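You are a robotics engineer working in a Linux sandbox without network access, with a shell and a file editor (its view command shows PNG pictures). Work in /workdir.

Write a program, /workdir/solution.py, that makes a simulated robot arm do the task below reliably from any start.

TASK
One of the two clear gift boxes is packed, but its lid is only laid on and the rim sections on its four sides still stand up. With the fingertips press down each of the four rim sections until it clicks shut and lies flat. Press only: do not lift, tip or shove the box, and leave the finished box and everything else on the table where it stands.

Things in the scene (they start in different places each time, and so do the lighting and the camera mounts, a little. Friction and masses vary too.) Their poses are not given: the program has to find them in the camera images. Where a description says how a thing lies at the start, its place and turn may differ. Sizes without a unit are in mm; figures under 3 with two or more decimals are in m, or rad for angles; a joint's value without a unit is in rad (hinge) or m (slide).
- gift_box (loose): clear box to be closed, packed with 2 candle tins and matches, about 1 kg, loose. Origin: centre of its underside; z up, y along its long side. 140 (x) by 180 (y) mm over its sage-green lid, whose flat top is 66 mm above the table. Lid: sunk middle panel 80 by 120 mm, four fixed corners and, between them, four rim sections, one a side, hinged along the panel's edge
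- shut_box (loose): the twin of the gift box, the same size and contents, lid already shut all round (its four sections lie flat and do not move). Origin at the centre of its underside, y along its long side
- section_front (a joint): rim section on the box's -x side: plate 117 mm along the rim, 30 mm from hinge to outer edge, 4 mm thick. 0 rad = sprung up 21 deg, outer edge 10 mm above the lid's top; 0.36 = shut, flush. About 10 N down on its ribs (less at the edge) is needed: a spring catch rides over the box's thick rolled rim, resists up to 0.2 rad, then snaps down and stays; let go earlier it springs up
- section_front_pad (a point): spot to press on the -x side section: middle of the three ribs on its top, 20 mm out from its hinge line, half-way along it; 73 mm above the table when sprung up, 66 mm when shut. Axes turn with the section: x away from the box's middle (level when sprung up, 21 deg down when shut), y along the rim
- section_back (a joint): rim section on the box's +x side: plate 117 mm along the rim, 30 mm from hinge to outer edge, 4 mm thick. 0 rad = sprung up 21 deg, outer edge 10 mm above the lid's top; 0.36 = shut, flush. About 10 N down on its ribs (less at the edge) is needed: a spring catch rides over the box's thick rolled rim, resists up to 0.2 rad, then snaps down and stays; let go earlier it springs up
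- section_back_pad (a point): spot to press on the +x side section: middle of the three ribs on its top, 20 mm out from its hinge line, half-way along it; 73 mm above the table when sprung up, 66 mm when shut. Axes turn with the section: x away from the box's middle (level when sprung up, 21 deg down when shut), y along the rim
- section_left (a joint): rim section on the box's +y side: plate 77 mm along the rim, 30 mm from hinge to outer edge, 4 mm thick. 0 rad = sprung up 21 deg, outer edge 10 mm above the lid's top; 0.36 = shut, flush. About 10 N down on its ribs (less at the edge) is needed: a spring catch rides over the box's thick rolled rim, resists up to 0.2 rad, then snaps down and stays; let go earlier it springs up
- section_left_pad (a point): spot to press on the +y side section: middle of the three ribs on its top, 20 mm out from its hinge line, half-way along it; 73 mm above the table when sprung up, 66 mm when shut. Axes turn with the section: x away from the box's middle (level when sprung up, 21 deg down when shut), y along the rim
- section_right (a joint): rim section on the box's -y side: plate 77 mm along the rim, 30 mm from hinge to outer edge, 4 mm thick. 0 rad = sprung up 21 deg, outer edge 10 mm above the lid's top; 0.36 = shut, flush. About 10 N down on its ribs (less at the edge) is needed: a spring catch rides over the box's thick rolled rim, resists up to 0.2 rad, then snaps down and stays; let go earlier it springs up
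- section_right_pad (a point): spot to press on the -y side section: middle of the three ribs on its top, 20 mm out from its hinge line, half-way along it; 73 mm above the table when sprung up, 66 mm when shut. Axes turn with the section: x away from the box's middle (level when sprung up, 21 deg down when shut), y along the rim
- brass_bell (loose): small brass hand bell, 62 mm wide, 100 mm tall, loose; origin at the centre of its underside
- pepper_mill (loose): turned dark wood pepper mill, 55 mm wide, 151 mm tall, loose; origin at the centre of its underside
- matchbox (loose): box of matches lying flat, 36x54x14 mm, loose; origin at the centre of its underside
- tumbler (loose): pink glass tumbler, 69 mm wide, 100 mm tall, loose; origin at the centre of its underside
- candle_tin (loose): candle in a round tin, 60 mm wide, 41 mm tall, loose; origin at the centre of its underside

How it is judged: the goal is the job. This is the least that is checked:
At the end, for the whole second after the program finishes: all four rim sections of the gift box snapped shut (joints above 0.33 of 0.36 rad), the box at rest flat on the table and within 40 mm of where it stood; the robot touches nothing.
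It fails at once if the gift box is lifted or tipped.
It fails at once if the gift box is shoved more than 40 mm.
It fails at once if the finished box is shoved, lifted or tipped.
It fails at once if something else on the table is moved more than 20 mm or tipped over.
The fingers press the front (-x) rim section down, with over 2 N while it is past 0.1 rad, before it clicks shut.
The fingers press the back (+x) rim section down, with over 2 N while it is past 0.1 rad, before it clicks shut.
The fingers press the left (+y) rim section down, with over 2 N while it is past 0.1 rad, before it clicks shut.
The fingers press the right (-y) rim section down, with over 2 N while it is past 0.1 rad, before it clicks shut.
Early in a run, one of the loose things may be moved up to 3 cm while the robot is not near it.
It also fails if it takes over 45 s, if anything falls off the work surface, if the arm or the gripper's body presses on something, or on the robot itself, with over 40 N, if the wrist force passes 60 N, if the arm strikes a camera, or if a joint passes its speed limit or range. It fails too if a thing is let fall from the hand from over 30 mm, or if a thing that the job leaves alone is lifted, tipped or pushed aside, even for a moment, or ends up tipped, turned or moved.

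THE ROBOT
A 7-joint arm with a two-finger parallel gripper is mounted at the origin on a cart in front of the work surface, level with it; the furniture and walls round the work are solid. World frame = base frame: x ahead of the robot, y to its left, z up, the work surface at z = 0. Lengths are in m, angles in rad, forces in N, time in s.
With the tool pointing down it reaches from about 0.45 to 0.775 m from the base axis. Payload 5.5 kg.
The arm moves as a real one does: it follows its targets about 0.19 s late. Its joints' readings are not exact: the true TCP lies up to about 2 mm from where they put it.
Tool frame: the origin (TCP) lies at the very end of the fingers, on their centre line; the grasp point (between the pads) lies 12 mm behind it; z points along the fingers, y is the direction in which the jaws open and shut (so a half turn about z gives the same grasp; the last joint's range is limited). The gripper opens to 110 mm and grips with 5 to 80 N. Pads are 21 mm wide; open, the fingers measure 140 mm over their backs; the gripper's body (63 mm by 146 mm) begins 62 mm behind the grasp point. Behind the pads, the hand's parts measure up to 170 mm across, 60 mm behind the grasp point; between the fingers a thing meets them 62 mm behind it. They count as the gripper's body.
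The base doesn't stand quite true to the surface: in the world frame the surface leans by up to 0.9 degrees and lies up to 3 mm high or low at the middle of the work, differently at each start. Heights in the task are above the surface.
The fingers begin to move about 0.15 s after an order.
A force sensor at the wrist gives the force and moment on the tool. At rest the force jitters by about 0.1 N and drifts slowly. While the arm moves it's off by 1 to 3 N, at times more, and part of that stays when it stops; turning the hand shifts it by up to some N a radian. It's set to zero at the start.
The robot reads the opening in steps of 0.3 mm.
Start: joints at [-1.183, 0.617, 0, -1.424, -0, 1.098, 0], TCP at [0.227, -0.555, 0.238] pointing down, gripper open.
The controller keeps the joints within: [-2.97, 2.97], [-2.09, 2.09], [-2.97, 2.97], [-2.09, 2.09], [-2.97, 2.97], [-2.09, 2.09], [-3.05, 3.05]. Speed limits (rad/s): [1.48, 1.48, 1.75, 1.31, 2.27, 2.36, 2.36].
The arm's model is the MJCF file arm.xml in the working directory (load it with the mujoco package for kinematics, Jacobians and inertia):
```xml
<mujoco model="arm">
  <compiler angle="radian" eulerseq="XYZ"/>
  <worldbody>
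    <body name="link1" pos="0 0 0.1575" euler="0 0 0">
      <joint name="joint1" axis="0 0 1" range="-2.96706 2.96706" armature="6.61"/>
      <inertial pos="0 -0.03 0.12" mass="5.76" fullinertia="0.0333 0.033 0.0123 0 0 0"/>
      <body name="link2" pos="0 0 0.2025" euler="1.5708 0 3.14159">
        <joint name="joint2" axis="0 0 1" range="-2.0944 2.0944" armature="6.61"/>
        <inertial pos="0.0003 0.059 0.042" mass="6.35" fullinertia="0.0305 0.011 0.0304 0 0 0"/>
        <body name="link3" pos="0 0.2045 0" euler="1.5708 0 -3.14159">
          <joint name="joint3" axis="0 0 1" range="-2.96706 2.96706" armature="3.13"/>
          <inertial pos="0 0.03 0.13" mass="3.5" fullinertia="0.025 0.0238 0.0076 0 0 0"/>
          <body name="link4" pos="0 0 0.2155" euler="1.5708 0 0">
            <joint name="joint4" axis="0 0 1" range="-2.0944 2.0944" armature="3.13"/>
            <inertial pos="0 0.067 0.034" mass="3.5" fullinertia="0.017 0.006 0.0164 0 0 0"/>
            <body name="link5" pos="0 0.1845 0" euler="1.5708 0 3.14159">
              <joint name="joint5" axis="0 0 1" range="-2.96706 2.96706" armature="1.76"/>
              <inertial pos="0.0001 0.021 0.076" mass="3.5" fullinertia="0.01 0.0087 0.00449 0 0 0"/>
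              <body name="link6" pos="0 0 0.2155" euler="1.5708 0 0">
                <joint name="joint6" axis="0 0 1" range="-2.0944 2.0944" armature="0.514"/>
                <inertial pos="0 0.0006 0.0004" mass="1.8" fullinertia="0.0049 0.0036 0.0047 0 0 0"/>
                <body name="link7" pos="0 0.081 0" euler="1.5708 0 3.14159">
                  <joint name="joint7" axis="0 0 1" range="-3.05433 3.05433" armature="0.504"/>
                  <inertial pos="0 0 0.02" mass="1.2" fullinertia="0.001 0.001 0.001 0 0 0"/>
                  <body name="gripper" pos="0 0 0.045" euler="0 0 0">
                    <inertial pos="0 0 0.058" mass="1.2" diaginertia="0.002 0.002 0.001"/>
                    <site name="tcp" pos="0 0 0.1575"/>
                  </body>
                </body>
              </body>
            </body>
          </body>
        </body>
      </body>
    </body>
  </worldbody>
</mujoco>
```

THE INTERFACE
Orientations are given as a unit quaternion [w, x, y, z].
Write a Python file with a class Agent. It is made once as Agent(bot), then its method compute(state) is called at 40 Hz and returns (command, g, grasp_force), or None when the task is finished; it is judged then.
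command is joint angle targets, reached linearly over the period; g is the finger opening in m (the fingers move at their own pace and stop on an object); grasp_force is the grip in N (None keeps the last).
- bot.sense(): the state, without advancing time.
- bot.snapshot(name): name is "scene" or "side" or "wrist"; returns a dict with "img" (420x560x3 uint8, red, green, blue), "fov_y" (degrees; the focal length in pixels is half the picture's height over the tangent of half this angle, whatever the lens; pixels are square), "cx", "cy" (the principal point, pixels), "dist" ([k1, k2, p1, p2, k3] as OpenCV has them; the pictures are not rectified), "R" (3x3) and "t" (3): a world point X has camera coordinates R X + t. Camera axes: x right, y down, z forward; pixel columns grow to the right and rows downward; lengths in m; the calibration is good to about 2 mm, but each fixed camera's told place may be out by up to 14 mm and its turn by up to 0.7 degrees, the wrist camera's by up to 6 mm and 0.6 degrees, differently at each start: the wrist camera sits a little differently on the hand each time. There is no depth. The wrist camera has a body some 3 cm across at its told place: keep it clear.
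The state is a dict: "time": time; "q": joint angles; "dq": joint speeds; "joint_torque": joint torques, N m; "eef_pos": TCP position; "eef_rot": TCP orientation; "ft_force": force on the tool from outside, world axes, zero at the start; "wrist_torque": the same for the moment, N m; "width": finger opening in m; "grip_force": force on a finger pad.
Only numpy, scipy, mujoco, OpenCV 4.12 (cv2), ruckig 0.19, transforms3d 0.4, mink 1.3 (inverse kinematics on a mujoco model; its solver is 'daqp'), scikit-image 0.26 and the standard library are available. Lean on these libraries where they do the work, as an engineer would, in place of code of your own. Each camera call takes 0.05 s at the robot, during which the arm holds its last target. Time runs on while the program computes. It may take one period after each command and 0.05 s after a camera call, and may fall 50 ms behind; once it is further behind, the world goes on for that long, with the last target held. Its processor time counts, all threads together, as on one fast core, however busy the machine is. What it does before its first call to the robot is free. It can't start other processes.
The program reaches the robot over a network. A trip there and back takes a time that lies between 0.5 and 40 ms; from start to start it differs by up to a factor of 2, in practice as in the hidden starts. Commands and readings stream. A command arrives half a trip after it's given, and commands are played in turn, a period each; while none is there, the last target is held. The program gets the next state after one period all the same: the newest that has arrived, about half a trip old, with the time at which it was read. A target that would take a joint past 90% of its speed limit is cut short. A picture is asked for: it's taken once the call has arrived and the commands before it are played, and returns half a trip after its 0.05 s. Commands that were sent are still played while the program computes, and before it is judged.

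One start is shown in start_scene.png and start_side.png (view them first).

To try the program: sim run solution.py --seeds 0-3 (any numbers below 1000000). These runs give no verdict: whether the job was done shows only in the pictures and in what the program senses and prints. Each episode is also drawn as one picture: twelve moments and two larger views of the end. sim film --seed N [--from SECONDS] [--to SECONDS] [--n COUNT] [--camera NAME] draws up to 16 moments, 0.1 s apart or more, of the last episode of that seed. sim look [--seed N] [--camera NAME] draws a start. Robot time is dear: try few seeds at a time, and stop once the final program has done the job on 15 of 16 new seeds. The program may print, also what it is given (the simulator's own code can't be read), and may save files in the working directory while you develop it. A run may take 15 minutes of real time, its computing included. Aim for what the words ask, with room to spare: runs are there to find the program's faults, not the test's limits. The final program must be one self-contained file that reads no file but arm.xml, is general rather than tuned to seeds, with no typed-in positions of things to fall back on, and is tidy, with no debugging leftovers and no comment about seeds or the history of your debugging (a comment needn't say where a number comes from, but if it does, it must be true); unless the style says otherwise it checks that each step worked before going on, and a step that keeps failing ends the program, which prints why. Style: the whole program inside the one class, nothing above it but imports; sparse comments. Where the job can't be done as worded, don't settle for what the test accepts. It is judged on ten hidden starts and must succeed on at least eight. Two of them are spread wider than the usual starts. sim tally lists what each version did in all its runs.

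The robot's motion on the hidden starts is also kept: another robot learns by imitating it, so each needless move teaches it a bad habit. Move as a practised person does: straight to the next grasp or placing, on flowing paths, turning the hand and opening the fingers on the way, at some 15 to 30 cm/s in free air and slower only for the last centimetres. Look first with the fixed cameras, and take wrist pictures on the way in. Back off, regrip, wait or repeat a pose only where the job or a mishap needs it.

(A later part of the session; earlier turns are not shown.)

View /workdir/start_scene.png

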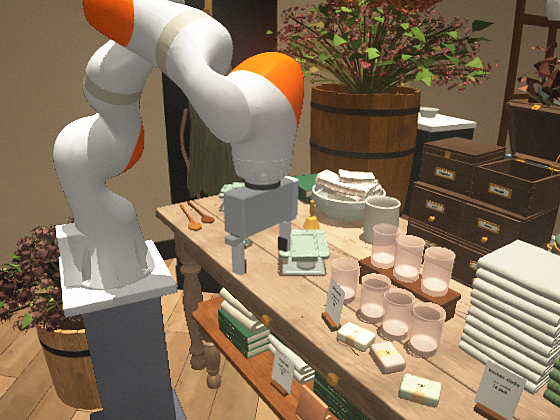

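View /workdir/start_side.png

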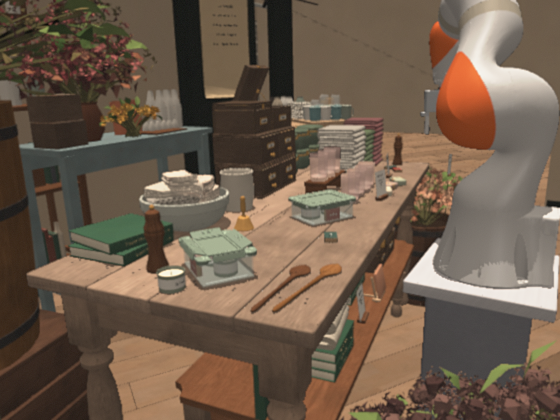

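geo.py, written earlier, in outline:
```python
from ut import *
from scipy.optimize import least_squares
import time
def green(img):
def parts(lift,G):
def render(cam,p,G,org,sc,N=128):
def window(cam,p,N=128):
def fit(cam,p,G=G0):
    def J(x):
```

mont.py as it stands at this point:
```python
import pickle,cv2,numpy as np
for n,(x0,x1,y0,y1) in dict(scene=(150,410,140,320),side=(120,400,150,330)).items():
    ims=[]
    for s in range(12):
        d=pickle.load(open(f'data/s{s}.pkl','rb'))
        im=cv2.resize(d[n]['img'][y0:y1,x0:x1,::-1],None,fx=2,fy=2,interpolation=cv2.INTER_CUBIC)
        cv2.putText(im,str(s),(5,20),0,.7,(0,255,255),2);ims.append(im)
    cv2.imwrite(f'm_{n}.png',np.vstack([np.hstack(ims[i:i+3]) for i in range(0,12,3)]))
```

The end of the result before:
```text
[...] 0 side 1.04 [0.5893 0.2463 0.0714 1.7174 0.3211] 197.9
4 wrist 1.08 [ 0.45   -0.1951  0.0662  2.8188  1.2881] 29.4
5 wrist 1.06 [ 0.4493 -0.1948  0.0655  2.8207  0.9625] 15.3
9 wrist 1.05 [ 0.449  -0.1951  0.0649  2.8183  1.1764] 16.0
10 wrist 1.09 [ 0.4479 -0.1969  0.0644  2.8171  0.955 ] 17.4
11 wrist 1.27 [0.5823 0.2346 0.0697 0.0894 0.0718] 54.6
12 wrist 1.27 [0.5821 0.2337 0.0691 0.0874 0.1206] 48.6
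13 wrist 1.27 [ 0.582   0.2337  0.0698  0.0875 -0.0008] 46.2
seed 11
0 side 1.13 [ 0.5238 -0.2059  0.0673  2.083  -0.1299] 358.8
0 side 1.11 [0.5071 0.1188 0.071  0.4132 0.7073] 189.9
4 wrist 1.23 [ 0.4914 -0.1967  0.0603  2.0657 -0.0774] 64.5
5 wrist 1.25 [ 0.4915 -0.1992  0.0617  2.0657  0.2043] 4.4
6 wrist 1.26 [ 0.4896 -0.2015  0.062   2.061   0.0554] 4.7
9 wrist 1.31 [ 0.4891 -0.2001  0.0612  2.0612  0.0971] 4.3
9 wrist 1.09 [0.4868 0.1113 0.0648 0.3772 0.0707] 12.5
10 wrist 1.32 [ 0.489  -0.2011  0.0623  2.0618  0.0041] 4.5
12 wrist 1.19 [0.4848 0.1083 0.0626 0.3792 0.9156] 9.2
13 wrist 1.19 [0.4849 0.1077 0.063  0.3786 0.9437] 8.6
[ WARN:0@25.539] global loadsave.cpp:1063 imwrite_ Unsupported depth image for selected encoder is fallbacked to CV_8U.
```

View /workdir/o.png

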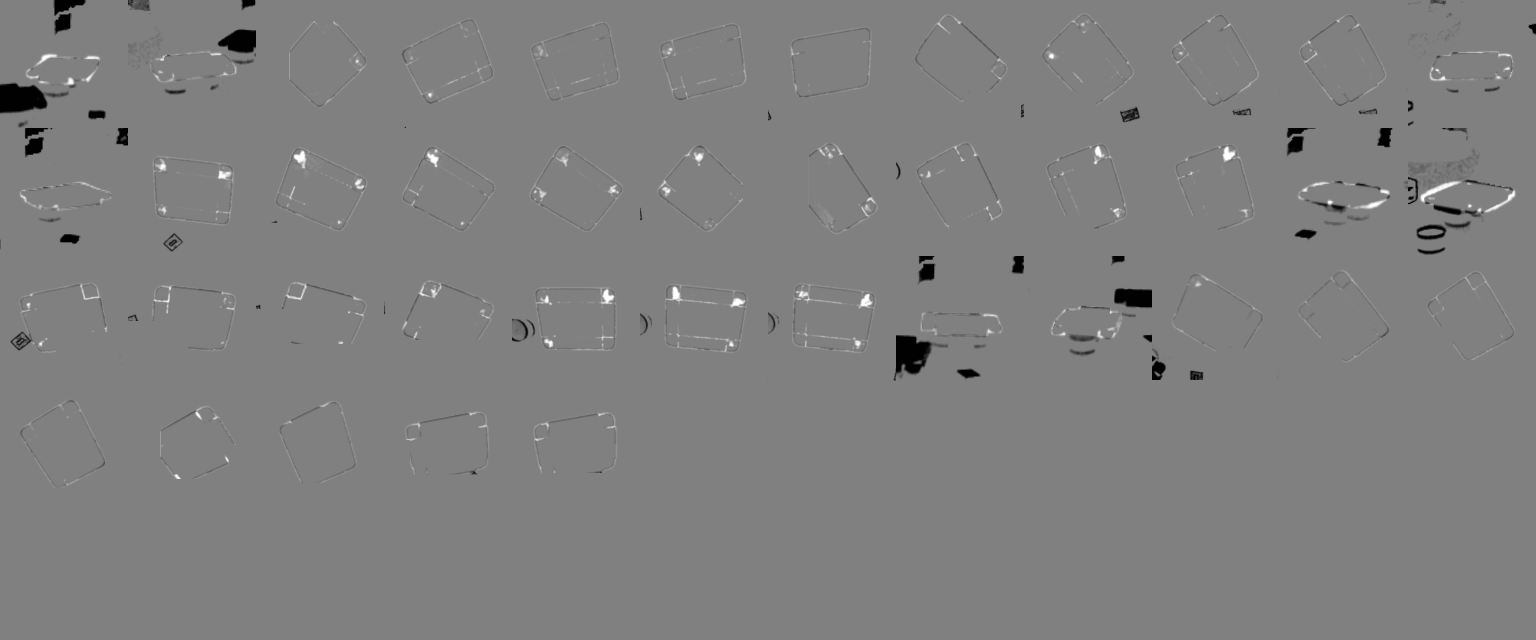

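```bash
cd /workdir; cat > cal.py <<'E'
from geo import *
np.set_printoptions(precision=4,suppress=True,linewidth=150)
D=pickle.load(open('data/D.pkl','rb'))
items=[]
for s,truth in {0:[(.571,-.176,.199,0),(.555,.13,2.397,1)],5:[(.52,-.207,2.52,0),(.546,.227,2.1,1)],7:[(.449,-.195,2.818,1),(.582,.234,.088,0)],11:[(.489,-.2,2.06,0),(.485,.108,.379,1)]}.items():
    P,L=pickle.load(open(f'data/v{s}.pkl','rb'))
    for t in truth:
        c=P[0];p=min((p for p,_ in coarse(c)),key=lambda p:abs(p[1]-t[1]));p[3:]=t[2:];items.append([c,p])
        for k in ((4,10) if t[1]<0 else (11,12)): items.append([P[k],np.array([t[0],t[1],.065,t[2],t[3]])])
def fit4(cam,p,G):
    org,sc,g,v=window(cam,p)
    o=-np.array(cam['R']).T@cam['t'];ray=(p[:3]-o);d=np.linalg.norm(ray);ray/=d
    B=np.zeros((4,5));B[:2,:3]=np.array(cam['R'])[:2]*.001;B[2,:3]=ray*d*.01;B[3,3]=.02
    f=lambda x:((render(cam,p+x@B,G,org,sc)-g)*v).ravel()
    J=lambda x:np.stack([(f(x+d)-f(x-d))/2 for d in np.eye(4)],1)
    r=least_squares(f,np.zeros(4),J,x_scale=5,max_nfev=12,loss='soft_l1',f_scale=.3)
    return p+r.x@B,r.cost,r.fun.reshape(128,128)
G=np.array(G0)
for it in items: it[1]=fit4(*it,G)[0]
def tot(G): return np.array([fit4(c,p,G)[1] for c,p in items])
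base=tot(G);sd=np.array([c['name']=='side' for c,p in items])
for rep in range(2):
  for i,st in enumerate([.002,.002,.003,.001,.002,.001]):
    best=None
    for e in(-1,0,1):
        H=G.copy();H[i]+=e*st;t=tot(H)-base;print(i,H[i],t[sd].sum().round(1),t[~sd].sum().round(1))
        if best is None or t.sum()<best[0]:best=(t.sum(),H)
    G=best[1]
print(G)
T=[]
for c,p in items:
    x,co,r=fit4(c,p,G);T.append(cv2.resize(r,None,fx=2,fy=2));print(c['name'],x)
cv2.imwrite('o.png',(np.vstack([np.hstack(T[i:i+6]) for i in range(0,24,6)])*127+128).astype('u1'))
E
OMP_NUM_THREADS=1 python cal.py
```

View /workdir/o.png

```text
0 0.014 52.0 16.9
0 0.016 0.0 0.0
0 0.018000000000000002 -31.4 -6.6
1 0.008 -43.7 -9.2
1 0.01 -31.4 -6.6
1 0.012 -5.0 -2.8
2 0.012 -44.8 -8.9
2 0.015 -43.7 -9.2
2 0.018 -41.2 9.4
3 -0.001 -43.5 33.2
3 0.0 -44.8 -8.9
3 0.001 -43.4 -2.9
4 0.0 -46.1 -11.5
4 0.002 -44.8 -8.9
4 0.004 -42.6 3.8
5 -0.001 -44.7 10.5
5 0.0 -46.1 -11.5
5 0.001 -42.8 14.5
0 0.016 -23.7 -8.6
0 0.018000000000000002 -46.1 -11.5
0 0.020000000000000004 -40.5 -4.9
1 0.006 -42.5 -12.1
1 0.008 -46.1 -11.5
1 0.01 -31.9 -9.0
2 0.009000000000000001 -45.2 -0.6
2 0.012 -46.1 -11.5
2 0.015 -44.7 -5.2
3 -0.001 -45.7 14.8
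3 0.0 -46.1 -11.5
3 0.001 -43.3 9.3
4 -0.002 -46.3 -3.0
4 0.0 -46.1 -11.5
4 0.002 -44.8 -8.9
5 -0.001 -44.7 10.5
5 0.0 -46.1 -11.5
5 0.001 -42.8 14.5
[0.018 0.008 0.012 0.    0.    0.   ]
side [ 0.6059 -0.2281  0.0271  0.1894  0.    ]
wrist [ 0.5729 -0.1746  0.0697  0.1951  0.    ]
wrist [ 0.5701 -0.1782  0.0646  0.2018  0.    ]
side [0.574  0.1128 0.0396 2.4057 1.    ]
wrist [0.555  0.131  0.0693 2.3958 1.    ]
wrist [0.5543 0.1292 0.0676 2.3988 1.    ]
side [ 0.5467 -0.2642  0.0413  2.5417  0.    ]
wrist [ 0.5224 -0.2084  0.0581  2.5193  0.    ]
wrist [ 0.5177 -0.2089  0.0571  2.5208  0.    ]
side [0.5592 0.2037 0.0555 2.1012 1.    ]
wrist [0.5465 0.2286 0.0616 2.0991 1.    ]
wrist [0.5455 0.2273 0.0624 2.0993 1.    ]
side [ 0.4721 -0.2191  0.0543  2.8042  1.    ]
wrist [ 0.4497 -0.1932  0.0633  2.8186  1.    ]
wrist [ 0.446  -0.1989  0.061   2.8178  1.    ]
side [0.599  0.2305 0.0655 0.0893 0.    ]
wrist [0.5823 0.2349 0.0694 0.0896 0.    ]
wrist [0.5821 0.2338 0.0691 0.0882 0.    ]
side [ 0.5338 -0.2257  0.0613  2.0788  0.    ]
wrist [ 0.4914 -0.1961  0.0589  2.0656  0.    ]
wrist [ 0.4887 -0.2014  0.0619  2.0626  0.    ]
side [0.521  0.0978 0.062  0.403  1.    ]
wrist [0.4835 0.1099 0.0584 0.3825 1.    ]
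wrist [0.4834 0.107  0.0597 0.3799 1.    ]
```

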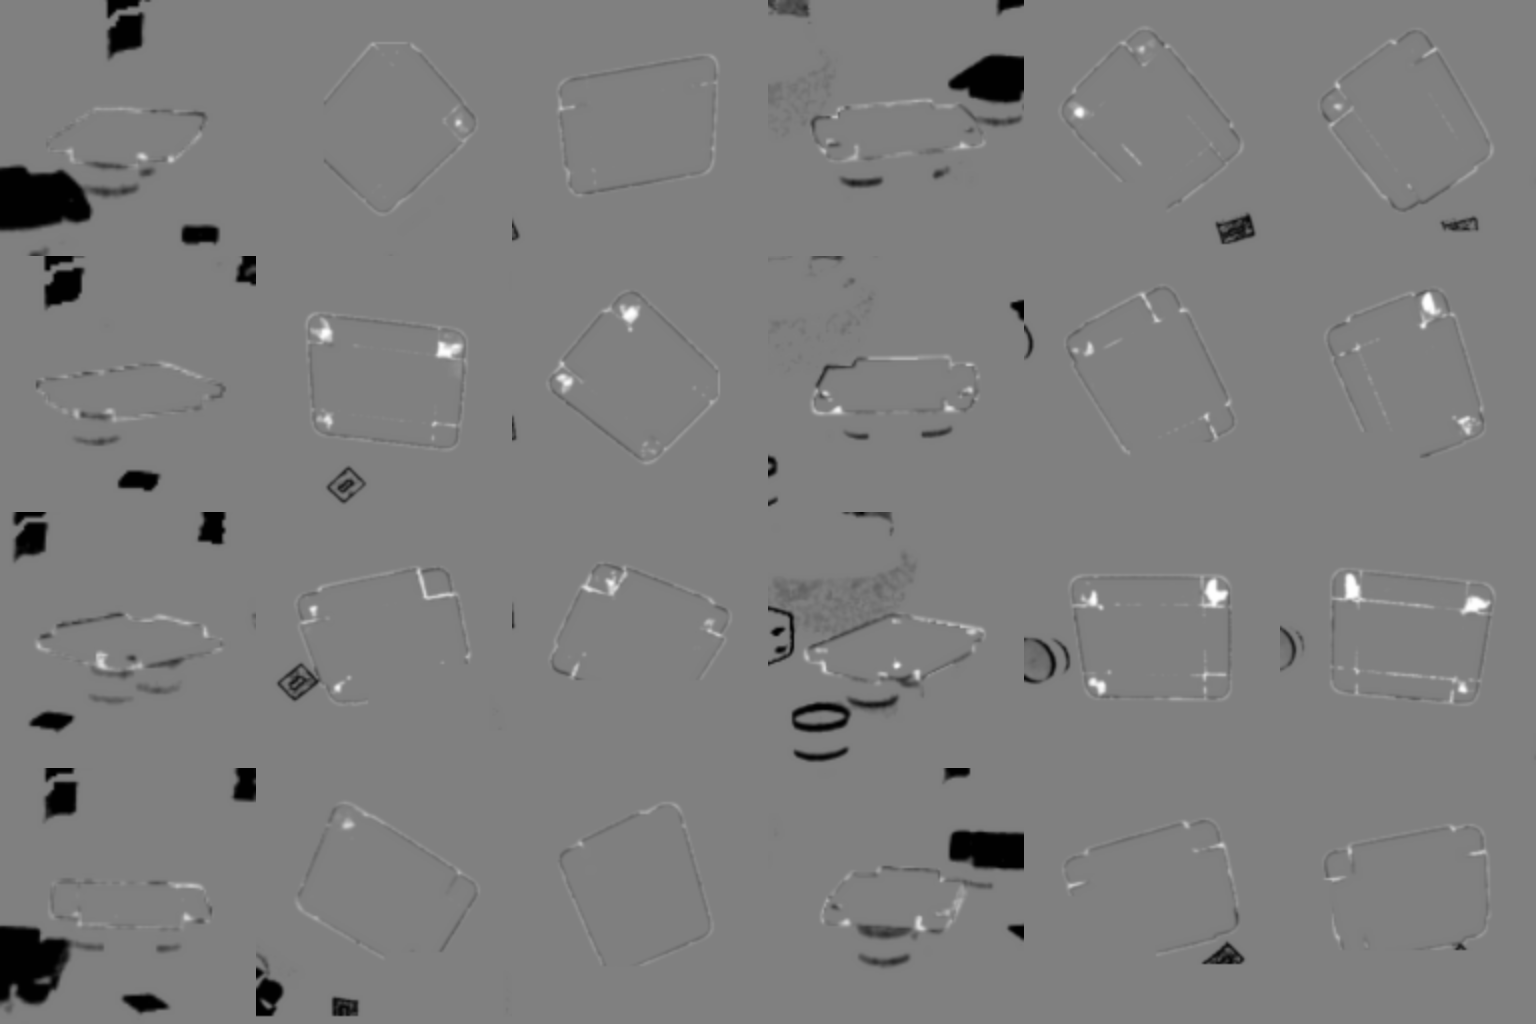

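```bash
cd /workdir; cat > solution.py <<'E'
import cv2
import mink
import mujoco
import numpy as np
from ruckig import InputParameter, OutputParameter, Ruckig
from scipy.optimize import least_squares


class Agent:
    """Finds the box whose rim sections stand up and clicks them shut with closed fingertips.

    A box is the vector [x, y, height of the lid's top, yaw, lift]; lift is 1 with the
    sections sprung up and 0 with them shut.
    """

    DT = 0.025
    LID_Z = 0.066
    HINGE = (0.040, 0.060)
    HALF_RIM = (0.0585, 0.0385)
    PAD = 0.019
    RISE = 0.0105
    SPEED = 0.28
    PRESS_SPEED = 0.03
    WINDOW = 128
    WINDOW_M = 0.34

    def __init__(self, bot):
        cv2.setNumThreads(1)
        model = mujoco.MjModel.from_xml_path("arm.xml")
        self.arm = mink.Configuration(model)
        self.tool_task = mink.FrameTask("tcp", "site", position_cost=1.0, orientation_cost=0.05)
        self.elbow_task = mink.PostureTask(model, cost=[0, 0, 0.05, 0, 0, 0, 0])
        self.elbow_task.set_target(np.zeros(7))
        self.limits = [mink.ConfigurationLimit(model, min_distance_from_limits=0.04)]
        self.build_lid()

        self.bot = bot
        self.state = bot.sense()
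        self.arm.update(self.state["q"])
        tool = self.arm.get_transform_frame_to_world("tcp", "site")
        x, y, z = tool.translation()
        towards_camera = -tool.rotation().as_matrix()[:, 0]
        heading = np.arctan2(towards_camera[1], towards_camera[0])
        self.level = self.make_axes([x, y, heading], [0.2, 0.2, 1.7], [1.2, 1.2, 7], [9, 9, 50])
        self.height = self.make_axes([z], [0.22], [1.0], [10])
        self.cruise_z = z
        self.hand = self.hand_mask(bot.snapshot("wrist"), tool)
        self.script = self.job()

    def compute(self, state):
        self.state = state
        try:
            next(self.script)
        except StopIteration:
            return None
        x, y, heading = self.advance(self.level)
        z, = self.advance(self.height)
        turn = mink.SO3.from_z_radians(heading) @ mink.SO3.from_y_radians(np.pi)
        self.tool_task.set_target(mink.SE3.from_rotation_and_translation(turn, np.array([x, y, z])))
        for _ in range(3):
            speed = mink.solve_ik(self.arm, [self.tool_task, self.elbow_task], self.DT, "daqp",
                                  damping=1e-6, limits=self.limits)
            self.arm.integrate_inplace(speed, self.DT)
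        return self.arm.q.copy(), 0.0, 40.0

    # The job

    def job(self):
        boxes = self.survey()
        self.box = boxes[0]
        yield from self.approach()
        for k, normal in enumerate(self.order):
            if k:
                yield from self.hop(normal, self.headings[k])
            yield from self.press()
        self.aim_height(self.box[2] + 0.08)
        while self.time_left(self.height) > 0:
            yield

    def plan_order(self):
        """Opposite sections in pairs, the hand along the rim so that its body stays over the box."""
        radial = np.arctan2(self.box[1], self.box[0])
        quarter = np.pi / 2
        first = int(round((radial - self.box[3]) / quarter))
        second = first + (1 if self.box[3] + first * quarter < radial else -1)
        self.order = [first + 2, first, second, second + 2]
        self.headings = [first, first, second, second]

    def above(self, side, heading):
        angle = self.box[3] + side * np.pi / 2
        reach = self.HINGE[side % 2] + self.PAD
        return [self.box[0] + reach * np.cos(angle), self.box[1] + reach * np.sin(angle),
                self.box[3] + heading * np.pi / 2]

    def approach(self):
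        self.plan_order()
        self.aim_level(self.above(self.order[0], self.headings[0]))
        for distance in (0.15, 0.03):
            while self.distance_left() > distance:
                if distance < 0.1:
                    self.aim_height(0.17)
                yield
            box, match = self.fit(self.look("wrist"), self.box, self.box[3] + np.array([-.2, 0, .2]))
            print(box.round(4), match)
            self.box = box
            self.aim_level(self.above(self.order[0], self.headings[0]))
        yield from self.come_down(0.5 * (self.box[2] + self.LID_Z) + self.RISE + 0.012)

    def come_down(self, z):
        hold = self.height[1].target_position[0]
        while True:
            self.aim_height(z, -self.PRESS_SPEED)
            if self.time_left(self.level) <= self.time_left(self.height):
                break
            self.aim_height(hold)
            yield
        while self.time_left(self.height) > self.DT:
            yield

    def hop(self, side, heading):
        self.aim_height(self.box[2] + self.RISE + 0.016)
        for _ in range(4):
            yield
        self.aim_level(self.above(side, heading))
        while self.time_left(self.height) > 0:
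            yield
        yield from self.come_down(self.box[2] + self.RISE + 0.010)

    def press(self):
        base = self.state["ft_force"][2]
        self.aim_height(self.box[2] - 0.006, limit=self.PRESS_SPEED)
        n = 0
        while self.state["ft_force"][2] - base < 16 and n < 12:
            n += self.time_left(self.height) == 0
            yield

    # Motion: one jerk-limited profile for [x, y, heading] and one for the height

    def make_axes(self, position, velocity, acceleration, jerk):
        n = len(position)
        inp = InputParameter(n)
        inp.current_position = inp.target_position = position
        inp.max_velocity, inp.max_acceleration, inp.max_jerk = velocity, acceleration, jerk
        return Ruckig(n, self.DT), inp, OutputParameter(n)

    def advance(self, axes):
        planner, inp, out = axes
        planner.update(inp, out)
        out.pass_to_input(inp)
        return inp.current_position

    def time_left(self, axes):
        from ruckig import Trajectory
        planner, inp, _ = axes
        path = Trajectory(len(inp.current_position))
        planner.calculate(inp, path)
        return path.duration if path.duration > 1e-3 else 0.0

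    def distance_left(self):
        inp = self.level[1]
        return np.hypot(*np.subtract(inp.target_position, inp.current_position)[:2])

    def aim_level(self, target):
        inp = self.level[1]
        inp.target_position = target
        way = np.abs(np.subtract(target, inp.current_position)[:2]) + 1e-6
        inp.max_velocity = [self.SPEED * way.max() / np.hypot(*way)] * 2 + [1.7]

    def aim_height(self, z, velocity=0.0, limit=0.22):
        inp = self.height[1]
        inp.target_position, inp.target_velocity, inp.max_velocity = [z], [velocity], [limit]

    # Vision: the lid's outline is drawn and matched to the sage green in a picture

    def build_lid(self):
        """Convex pieces of the lid, relative to the middle of its top."""
        hx, hy = self.HINGE
        self.fixed_parts = [np.array([[x, y, z] for x in (-hx, hx) for y in (-hy, hy) for z in (-0.004, 0)])]
        arc = np.linspace(0, np.pi / 2, 4)
        corner = [(0, 0), (0.03, 0), (0, 0.03), *zip(0.018 + 0.012 * np.cos(arc), 0.018 + 0.012 * np.sin(arc))]
        for sx in (-1, 1):
            for sy in (-1, 1):
                self.fixed_parts.append(
                    np.array([[sx * (hx + u), sy * (hy + v), z] for u, v in corner for z in (-0.008, 0)]))
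        plate = [(0, 0), (0, -0.004), (0.03, 0), (0.03, -0.004)]
        skirt = [(0.027, 0), (0.027, -0.018), (0.03, 0), (0.03, -0.018)]
        shapes = []
        for angle in (0.0, 0.36):
            c, s = np.cos(angle), np.sin(angle)
            parts = list(self.fixed_parts)
            for side in range(4):
                nx, ny = np.cos(side * np.pi / 2), np.sin(side * np.pi / 2)
                for profile in (plate, skirt):
                    parts.append(np.array(
                        [[self.HINGE[side % 2] + u * c - v * s, end * self.HALF_RIM[side % 2], u * s + v * c]
                         for u, v in profile for end in (-1, 1)]) @ [[nx, ny, 0], [-ny, nx, 0], [0, 0, 1]])
            shapes.append(np.vstack(parts))
        self.lid_shut, self.lid_open = shapes
        ends = np.cumsum([len(p) for p in parts])
        self.lid_parts = [slice(end - len(p), end) for p, end in zip(parts, ends)]

    def focal(self, view):
        return view["img"].shape[0] / 2 / np.tan(np.radians(view["fov_y"]) / 2)

    def project(self, view, points):
        p = points @ np.transpose(view["R"]) + view["t"]
        uv = p[..., :2] / p[..., 2:]
        r2 = np.minimum((uv ** 2).sum(-1, keepdims=True), 2.0)
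        return uv * (1 + view["dist"][0] * r2) * self.focal(view) + [view["cx"], view["cy"]]

    def hand_mask(self, view, tool):
        """0 where the closed fingers and the gripper's body may hide the scene, else 1."""
        mask = np.ones(view["img"].shape[:2], np.float32)
        for half_x, half_y, depths in ((0.018, 0.024, (0.003, -0.075)), (0.040, 0.095, (-0.070, -0.090))):
            corners = np.array([[x, y, z] for x in (-half_x, half_x) for y in np.linspace(-half_y, half_y, 5)
                                for z in depths])
            uv = self.project(view, corners @ tool.rotation().as_matrix().T + tool.translation())
            cv2.fillConvexPoly(mask, cv2.convexHull(uv.astype(np.int32)), 0)
        return mask

    def look(self, camera):
        view = dict(self.bot.snapshot(camera))
        red, green, blue = cv2.split(cv2.GaussianBlur(cv2.log(view["img"].astype(np.float32) + 4), (0, 0), 0.6))
        tint = 2 * green - red - blue
        view["sage"] = np.clip((tint - 0.06) / 0.09, 0, 1) * np.clip((0.38 - tint) / 0.05, 0, 1) * (green - red > -0.13)
        view["seen"] = self.hand if camera == "wrist" else np.ones_like(tint)
        view["eye"] = -np.transpose(view["R"]) @ view["t"]
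        return view

    def draw(self, view, box, origin, zoom):
        c, s = np.cos(box[3]), np.sin(box[3])
        points = self.lid_shut + box[4] * (self.lid_open - self.lid_shut)
        uv = (self.project(view, points @ [[c, s, 0], [-s, c, 0], [0, 0, 1]] + box[:3]) - origin) * zoom
        fine = np.round((uv * 3 + 1) * 16).astype(np.int32)
        canvas = np.zeros((3 * self.WINDOW,) * 2, np.uint8)
        for part in self.lid_parts:
            cv2.fillConvexPoly(canvas, cv2.convexHull(fine[part]), 255, cv2.LINE_8, 4)
        small = cv2.resize(canvas, (self.WINDOW,) * 2, interpolation=cv2.INTER_AREA)
        return cv2.GaussianBlur(small.astype(np.float32) / 255, (0, 0), 0.8)

    def crop(self, view, box, margin=0):
        depth = (view["R"] @ box[:3] + view["t"])[2]
        zoom = self.WINDOW / self.WINDOW_M * depth / self.focal(view)
        origin = self.project(view, box[:3]) - self.WINDOW / 2 / zoom
        warp = np.column_stack([zoom * np.eye(2), margin - zoom * origin])
        size = (self.WINDOW + 2 * margin,) * 2
        sage = cv2.GaussianBlur(view["sage"], (0, 0), max(0.3, 0.6 / zoom - 0.3))
        return cv2.warpAffine(sage, warp, size), cv2.warpAffine(view["seen"], warp, size), origin, zoom

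    def search(self, view, guess, yaws, margin):
        """The best match for each yaw as the outline is slid over the picture, best first."""
        sage, seen, origin, zoom = self.crop(view, guess, margin)
        found = []
        for yaw in yaws:
            box = np.array([*guess[:3], yaw, guess[4]])
            scores = cv2.matchTemplate((2 * sage - 1) * seen, self.draw(view, box, origin, zoom), cv2.TM_CCORR)
            _, score, _, at = cv2.minMaxLoc(scores)
            shift = (np.array(at) - margin) * self.WINDOW_M / self.WINDOW
            ray = box[:3] + shift @ view["R"][:2] - view["eye"]
            box[:3] = view["eye"] + ray * (guess[2] - view["eye"][2]) / ray[2]
            found.append((score, box))
        return [box for _, box in sorted(found, key=lambda f: -f[0])]

    def refine(self, view, start):
        """Returns the fitted box and how well its outline overlaps the green (0 to 1)."""
        sage, seen, origin, zoom = self.crop(view, start)
        steps = np.zeros((5, 5))
        steps[:2, :3] = 0.001 * view["R"][:2]
        steps[2, :3] = 0.01 * (start[:3] - view["eye"])
        steps[3, 3], steps[4, 4] = 0.02, 0.15
        outline = self.draw(view, start, origin, zoom)
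        disc = cv2.getStructuringElement(cv2.MORPH_ELLIPSE, (11, 11))
        band = (cv2.morphologyEx(outline, cv2.MORPH_GRADIENT, disc) > 0.5) & (seen > 0.9)

        def misfit(x):
            box = start + x @ steps
            return np.append((self.draw(view, box, origin, zoom) - sage)[band], (box[2] - self.LID_Z) / 0.03)

        def slope(x):
            here = misfit(x)
            return np.column_stack([misfit(x + d) - here for d in np.eye(5)])

        x = least_squares(misfit, np.zeros(5), slope, x_scale=5, loss="soft_l1", f_scale=0.4, max_nfev=7).x
        box = start + x @ steps
        outline = self.draw(view, box, origin, zoom)
        near = seen * (cv2.dilate(outline, np.ones((7, 7))) > 0.5)
        overlap = (np.minimum(outline, sage) * near).sum() / ((np.maximum(outline, sage) * near).sum() + 1e-6)
        return box, overlap

    def fit(self, view, guess, yaws):
        return self.refine(view, self.search(view, guess, yaws, 36)[0])

    def survey(self):
        """The lids within the arm's reach, the most lifted first."""
        view = self.look("side")
        cell = 0.005
        x, y = np.meshgrid(np.arange(0.2, 0.95, cell), np.arange(-0.8, 0.8, cell))
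        uv = self.project(view, np.dstack([x, y, np.full_like(x, self.LID_Z)])).astype(np.float32)
        plan = cv2.remap(view["sage"], uv[..., 0], uv[..., 1], cv2.INTER_LINEAR)
        blobs = cv2.GaussianBlur(plan, (0, 0), 0.04 / cell) * (np.hypot(x, y) < 0.85)
        boxes = []
        while len(boxes) < 2 and blobs.max() > 0.5:
            i = blobs.argmax()
            guess = np.array([x.flat[i], y.flat[i], self.LID_Z, 0.0, 0.5])
            starts = self.search(view, guess, np.arange(0, np.pi, np.pi / 18), 8)
            other = next(s for s in starts if abs(np.sin(s[3] - starts[0][3])) > 0.45)
            box, overlap = max((self.refine(view, s) for s in (starts[0], other)), key=lambda f: f[1])
            print(box.round(3), round(overlap, 3), round(blobs.max(), 2))
            blobs[np.hypot(x - guess[0], y - guess[1]) < 0.16] = 0
            if overlap > 0.7:
                boxes.append(box)
        return sorted(boxes, key=lambda b: -b[4])
E
cat > off.py <<'E'
import pickle,sys,time,glob,numpy as np,cv2
from solution import Agent
np.set_printoptions(precision=4,suppress=True,linewidth=150)
class B:
    def __init__(s,d):s.d=d
    def sense(s):return s.d['state']
    def snapshot(s,n):return s.d[n]
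if __name__=='__main__':
  for s in range(12):
    d=pickle.load(open(f'data/s{s}.pkl','rb'));a=Agent(B(d));t=time.process_time();print(s,'open:', 'y<0' if s in(0,3,7,9,10) else 'y>0');b=a.survey();print('   ',round(time.process_time()-t,3))
  for s in (0,5,7,11):
    P,L=pickle.load(open(f'data/v{s}.pkl','rb'));a.bot.d['side']=P[0];bs=sorted(a.survey(),key=lambda b:b[1])
    for k in (4,5,10,11,12):
        a.bot.d['wrist']=P[k];g=bs[k>10].copy();g[2]=.066;t=time.process_time();print('  ',k,*a.fit(a.look('wrist'),g,g[3]+np.array([-.2,0,.2])),round(time.process_time()-t,3))
  cv2.imwrite('o.png',np.hstack([(pickle.load(open(f'data/v{s}.pkl','rb'))[0][5]['img']*(.5+.5*a.hand[...,None]))[...,::-1].astype('u1') for s in (0,5,7)]))
E
OMP_NUM_THREADS=1 python off.py
```

View /workdir/o.png

```text
0 open: y<0
[ 0.555 -0.121  0.056  1.406  1.014] 0.925 0.97
[0.573 0.232 0.056 2.984 0.11 ] 0.947 0.95
    0.532
1 open: y>0
[0.566 0.124 0.045 2.412 0.847] 0.942 0.95
[ 0.598 -0.214  0.032  0.198 -0.084] 0.933 0.91
    0.536
2 open: y>0
[0.615 0.225 0.063 2.106 0.868] 0.915 0.96
[ 0.575 -0.18   0.047  2.422  0.039] 0.948 0.95
    0.587
3 open: y<0
[ 0.536 -0.252  0.074  1.789  1.048] 0.874 0.98
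[0.513 0.16  0.071 2.431 0.014] 0.946 0.97
    0.442
4 open: y>0
[ 0.565 -0.256  0.04   2.718  0.079] 0.94 0.95
[0.581 0.122 0.051 0.646 0.824] 0.915 0.91
    0.406
5 open: y>0
[ 0.541 -0.252  0.045  2.54   0.055] 0.944 0.96
[0.55  0.217 0.063 2.102 0.81 ] 0.937 0.96
    0.697
6 open: y>0
[ 0.632 -0.226  0.065  2.547  0.037] 0.943 0.97
[0.565 0.287 0.07  1.9   0.942] 0.949 0.96
    0.414
7 open: y<0
[ 0.465 -0.204  0.058  2.818  1.004] 0.909 0.97
[0.59  0.242 0.07  0.1   0.071] 0.911 0.96
    0.477
8 open: y>0
[ 0.552 -0.22   0.07   2.526  0.11 ] 0.921 0.97
[ 0.514  0.268  0.069 -0.065  0.927] 0.941 0.96
    0.394
9 open: y<0
[ 0.51  -0.282  0.033  1.251  0.854] 0.941 0.95
[ 0.637  0.148  0.03   0.376 -0.002] 0.933 0.9
    0.393
10 open: y<0
[ 0.468 -0.241  0.048  0.879  1.009] 0.903 0.95
[0.554 0.241 0.051 2.516 0.062] 0.947 0.94
    0.397
11 open: y>0
[ 0.529 -0.215  0.063  2.088  0.137] 0.951 0.96
[0.512 0.112 0.067 0.4   0.89 ] 0.909 0.93
    0.492
[0.565 0.125 0.046 2.401 0.83 ] 0.944 0.95
[ 0.597 -0.212  0.033  0.196 -0.11 ] 0.934 0.91
   4 [ 0.5727 -0.1754  0.0716  0.1929 -0.0562] 0.98302716 0.061
   5 [ 0.5715 -0.1755  0.0683  0.1955  0.1131] 0.9783369 0.073
   10 [ 0.5702 -0.1779  0.0649  0.2012  0.071 ] 0.98016256 0.06
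   11 [0.5551 0.1309 0.071  2.3955 0.9485] 0.97662336 0.067
   12 [0.5547 0.1296 0.0686 2.3968 0.951 ] 0.9789434 0.067
[ 0.54  -0.25   0.045  2.543  0.08 ] 0.945 0.96
[0.551 0.215 0.062 2.107 0.815] 0.936 0.95
   4 [ 0.5223 -0.2088  0.0593  2.5182 -0.0034] 0.9597486 0.144
   5 [ 0.5213 -0.207   0.0591  2.5202  0.3369] 0.9520765 0.118
   10 [ 0.5184 -0.2075  0.0605  2.5244 -0.2901] 0.967678 0.129
   11 [0.547  0.2281 0.0637 2.0998 0.9003] 0.9758831 0.082
   12 [0.546  0.2275 0.0657 2.098  0.8518] 0.96406466 0.078
[ 0.464 -0.202  0.059  2.811  0.997] 0.908 0.97
[0.592 0.239 0.069 0.097 0.07 ] 0.911 0.96
   4 [ 0.45   -0.1939  0.0651  2.8171  0.9273] 0.9703133 0.116
   5 [ 0.4481 -0.1948  0.0629  2.82    1.0212] 0.97155946 0.123
   10 [ 0.4461 -0.199   0.0609  2.8114  1.0355] 0.9620902 0.114
   11 [0.5824 0.2349 0.0691 0.0896 0.1754] 0.94971246 0.093
   12 [0.5824 0.2338 0.0693 0.0883 0.3726] 0.9436192 0.094
[ 0.527 -0.213  0.064  2.081  0.152] 0.949 0.96
[0.514 0.108 0.066 0.399 0.943] 0.91 0.93
   4 [ 0.4915 -0.1968  0.061   2.0677 -0.0665] 0.98059595 0.125
   5 [ 0.4915 -0.1992  0.0618  2.0659  0.3494] 0.98076594 0.101
   10 [ 0.4892 -0.2004  0.0632  2.0602  0.0542] 0.9846433 0.113
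   11 [0.4847 0.1099 0.0612 0.383  0.8332] 0.98091614 0.106
   12 [0.4834 0.1077 0.0602 0.3773 1.1659] 0.9788823 0.113
```

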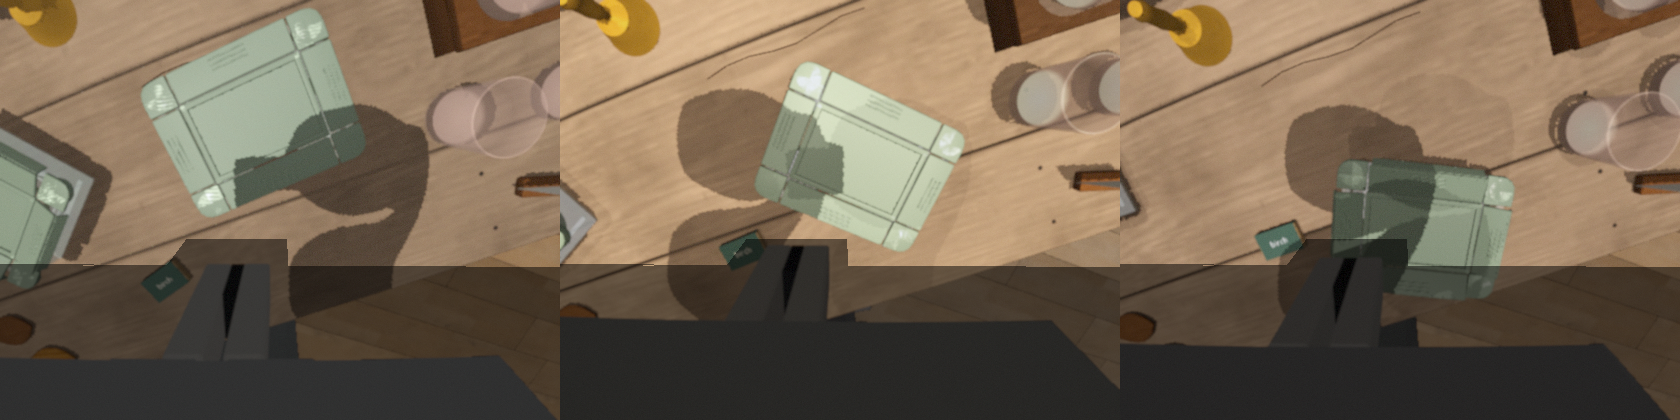

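```bash
cd /workdir; sed -i 's/(0.040, 0.095, (-0.070, -0.090))/(0.033, 0.090, (-0.074, -0.100))/' solution.py
cat > prof.py <<'E'
from off import *
import cProfile,pstats
d=pickle.load(open('data/s5.pkl','rb'));a=Agent(B(d));P,L=pickle.load(open(f'data/v5.pkl','rb'));d['wrist']=P[11]
g=np.array([.55,.21,.066,2.1,1])
def f():
    for _ in range(20):a.fit(a.look('wrist'),g,[2,2.1,2.2])
cProfile.run('f()','p.out');pstats.Stats('p.out').sort_stats('tottime').print_stats(12)
E
OMP_NUM_THREADS=1 python prof.py | tail -22
cat > mk.py <<'E'
# wraps solution.py with a logger
src=open('solution.py').read()
open('dbg.py','w').write(src+'''
import pickle,time
_A=Agent
class Agent(_A):
    def __init__(s,bot):
        s.L=[];s.V=[];super().__init__(bot)
    def look(s,c):
        v=super().look(c);s.V.append(({k:v[k] for k in ('img','fov_y','cx','cy','dist','R','t')},c,s.state['time']));return v
    def compute(s,st):
        r=super().compute(st)
        s.L.append((st,[*s.level[1].current_position,*s.height[1].current_position],None if r is None else r[0]))
        if r is None:
            n='data/r_%d.pkl'%(time.time()*1e4);pickle.dump((s.L,s.V,getattr(s,'box',None)),open(n,'wb'));print(n)
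        return r
''')
E
cat > plot.py <<'E'
import pickle,sys,cv2,numpy as np
def plot(f,t0=0,H=420):
    L,V,box=pickle.load(open(f,'rb'))
    t=np.array([l[0]['time'] for l in L]);F=np.array([l[0]['ft_force'] for l in L]);p=np.array([l[0]['eef_pos'] for l in L]);c=np.array([l[1] for l in L])
    v=np.linalg.norm(np.gradient(p,t+np.arange(len(t))*1e-6,axis=0),axis=1)
    im=np.full((H,1600,3),255,'u1');X=(t-t0)/(t[-1]-t0)*1590
    Y=lambda y:H-(y+5)*H/45
    for y in range(-5,40,5):cv2.line(im,(0,int(Y(y))),(1600,int(Y(y))),(220,220,220));cv2.putText(im,str(y),(0,int(Y(y))),0,.4,0)
    for s in range(int(t[-1])+1):x=int((s-t0)/(t[-1]-t0)*1590);cv2.line(im,(x,0),(x,H),(220,220,220));cv2.putText(im,str(s),(x,12),0,.4,0)
    for y,col in((F[:,2],(0,0,255)),(np.hypot(F[:,0],F[:,1]),(0,160,255)),(p[:,2]*1000-60,(255,0,0)),(c[:,3]*1000-60,(255,200,100)),(v*100,(0,160,0))):
        cv2.polylines(im,[np.c_[X,Y(y)].astype('i4')],0,col,1,16)
    return im
if __name__=='__main__':cv2.imwrite('o.png',np.vstack([plot(f) for f in sys.argv[1:]]))
E
python mk.py; sim run dbg.py --seeds 0-1; python plot.py $(ls data/r_* | tail -2)
```

View /workdir/o.png

```text
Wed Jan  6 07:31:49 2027    p.out

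         72355 function calls (72307 primitive calls) in 1.564 seconds

   Ordered by: internal time
   List reduced from 189 to 12 due to restriction <12>

   ncalls  tottime  percall  cumtime  percall filename:lineno(function)
       60    0.658    0.011    0.658    0.011 {matchTemplate}
      780    0.143    0.000    0.143    0.000 {GaussianBlur}
      720    0.121    0.000    0.121    0.000 {resize}
      720    0.080    0.000    0.414    0.001 /workdir/solution.py:230(draw)
       20    0.048    0.002    0.149    0.007 /workdir/solution.py:221(look)
      760    0.043    0.000    0.068    0.000 /workdir/solution.py:205(project)
     9360    0.042    0.000    0.042    0.000 {fillConvexPoly}
      620    0.040    0.000    0.394    0.001 /workdir/solution.py:275(misfit)
       80    0.033    0.000    0.033    0.000 {warpAffine}
       20    0.027    0.001    0.027    0.001 {split}
     9360    0.026    0.000    0.026    0.000 {convexHull}
     1700    0.024    0.000    0.024    0.000 {method 'astype' of 'numpy.ndarray' objects}


seed 0: stopped at 4.63 s: the force at the wrist passed 60 N (4.63 s, 0.18 s of it while the program computed)
  peaks (forces smoothed over 0.04 s; joint_speed as a share of its limit): {'wrist_N': 62.97, 'joint_speed': 0.42}
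  printed:
    [0.566 0.124 0.045 2.412 0.847] 0.942 0.95
    [ 0.598 -0.214  0.032  0.198 -0.084] 0.933 0.91
    [0.5577 0.1325 0.0684 2.3838 1.4403] 0.96385306
    [0.5567 0.1291 0.073  2.3969 0.831 ] 0.9806599
seed 1: stopped at 4.20 s: the force at the wrist passed 60 N (4.2 s, 0.24 s of it while the program computed)
  peaks (forces smoothed over 0.04 s; joint_speed as a share of its limit): {'wrist_N': 60.15, 'joint_speed': 0.39}
  printed:
    [ 0.552 -0.116  0.057  1.395  0.985] 0.924 0.97
    [0.572 0.233 0.056 2.985 0.074] 0.947 0.95
    [ 0.5533 -0.0942  0.0654  1.343   0.9626] 0.96852684
    [ 0.5513 -0.0942  0.0648  1.3424  0.9172] 0.98531514
seed 0 drawn, picture: /workdir/pics/film_18_0.png
seed 1 drawn, picture: /workdir/pics/film_18_1.png
2 run
ls: cannot access 'data/r_*': No such file or directory
Traceback (most recent call last):
  File "/workdir/plot.py", line 13, in <module>
    if __name__=='__main__':cv2.imwrite('o.png',np.vstack([plot(f) for f in sys.argv[1:]]))
                                                ~~~~~~~~~^^^^^^^^^^^^^^^^^^^^^^^^^^^^^^^^^
ValueError: need at least one array to concatenate
```

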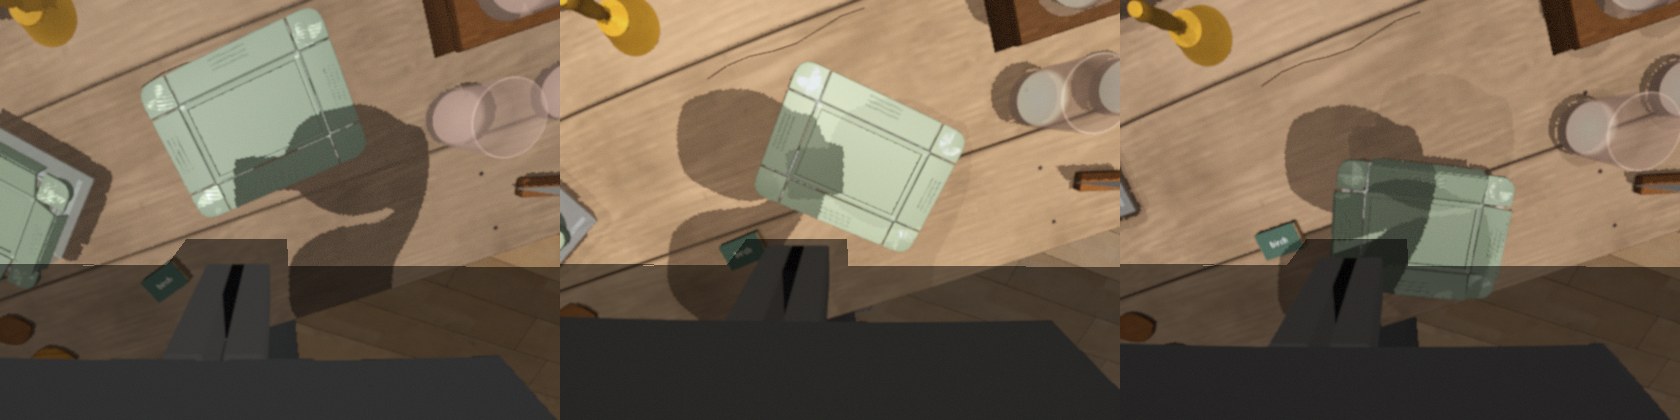

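```bash
cd /workdir; cat > mk.py <<'E'
import sys
src=open('solution.py').read()
open('dbg.py','w').write(src+'''
import pickle,time
_A=Agent
class Agent(_A):
    def __init__(s,bot):
        n='data/r_%d.pkl'%(time.time()*1e4);print(n);s.F=open(n,'wb',0);super().__init__(bot)
    def look(s,c):
        v=super().look(c);s.F.write(pickle.dumps(('v',({k:v[k] for k in ('img','fov_y','cx','cy','dist','R','t')},c,s.state['time']))));return v
    def compute(s,st):
        r=super().compute(st)
        s.F.write(pickle.dumps(('l',(st,[*s.level[1].current_position,*s.height[1].current_position],getattr(s,'box',None)))))
        return r
'''+(open(sys.argv[1]).read() if len(sys.argv)>1 else ''))
E
python - <<'E'
s=open('plot.py').read()
s=s.replace("def plot(","""def load(f):
    L=[];V=[];F=open(f,'rb')
    while True:
        try:k,x=pickle.load(F)
        except EOFError:return L,V
        (L if k=='l' else V).append(x)
def plot(""").replace("L,V,box=pickle.load(open(f,'rb'))","L,V=load(f)")
open('plot.py','w').write(s)
E
cat > x1.txt <<'E'
    PRESS_SPEED=0.01
    def press(self):
        base=self.state["ft_force"][2]
        self.aim_height(self.box[2]-0.012,limit=self.PRESS_SPEED)
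        pk=0;cl=False
        while self.time_left(self.height):
            f=self.state["ft_force"][2]-base;pk=max(pk,f)
            cl=cl or (pk>4 and f<pk-3)
            if f>16 or (cl and f>5 and self.state["eef_pos"][2]<zc-.002):break
            if not cl: zc=self.state["eef_pos"][2]
            yield
E
python mk.py x1.txt; sim run dbg.py --seeds 1; python plot.py $(ls data/r_* | tail -1)
```

View /workdir/o.png

```text
seed 1: stopped at 5.63 s: the force at the wrist passed 60 N (5.63 s, 0.07 s of it while the program computed)
  peaks (forces smoothed over 0.04 s; joint_speed as a share of its limit): {'wrist_N': 60.64, 'joint_speed': 0.39}
  printed:
    data/r_17992208536792.pkl
    [ 0.552 -0.116  0.057  1.395  0.985] 0.924 0.97
    [0.572 0.233 0.056 2.985 0.074] 0.947 0.95
    [ 0.5534 -0.0943  0.0662  1.3417  0.8961] 0.9685716
    [ 0.5512 -0.0944  0.0651  1.3412  0.9205] 0.98527867
seed 1 drawn, picture: /workdir/pics/film_19_1.png
1 run
```

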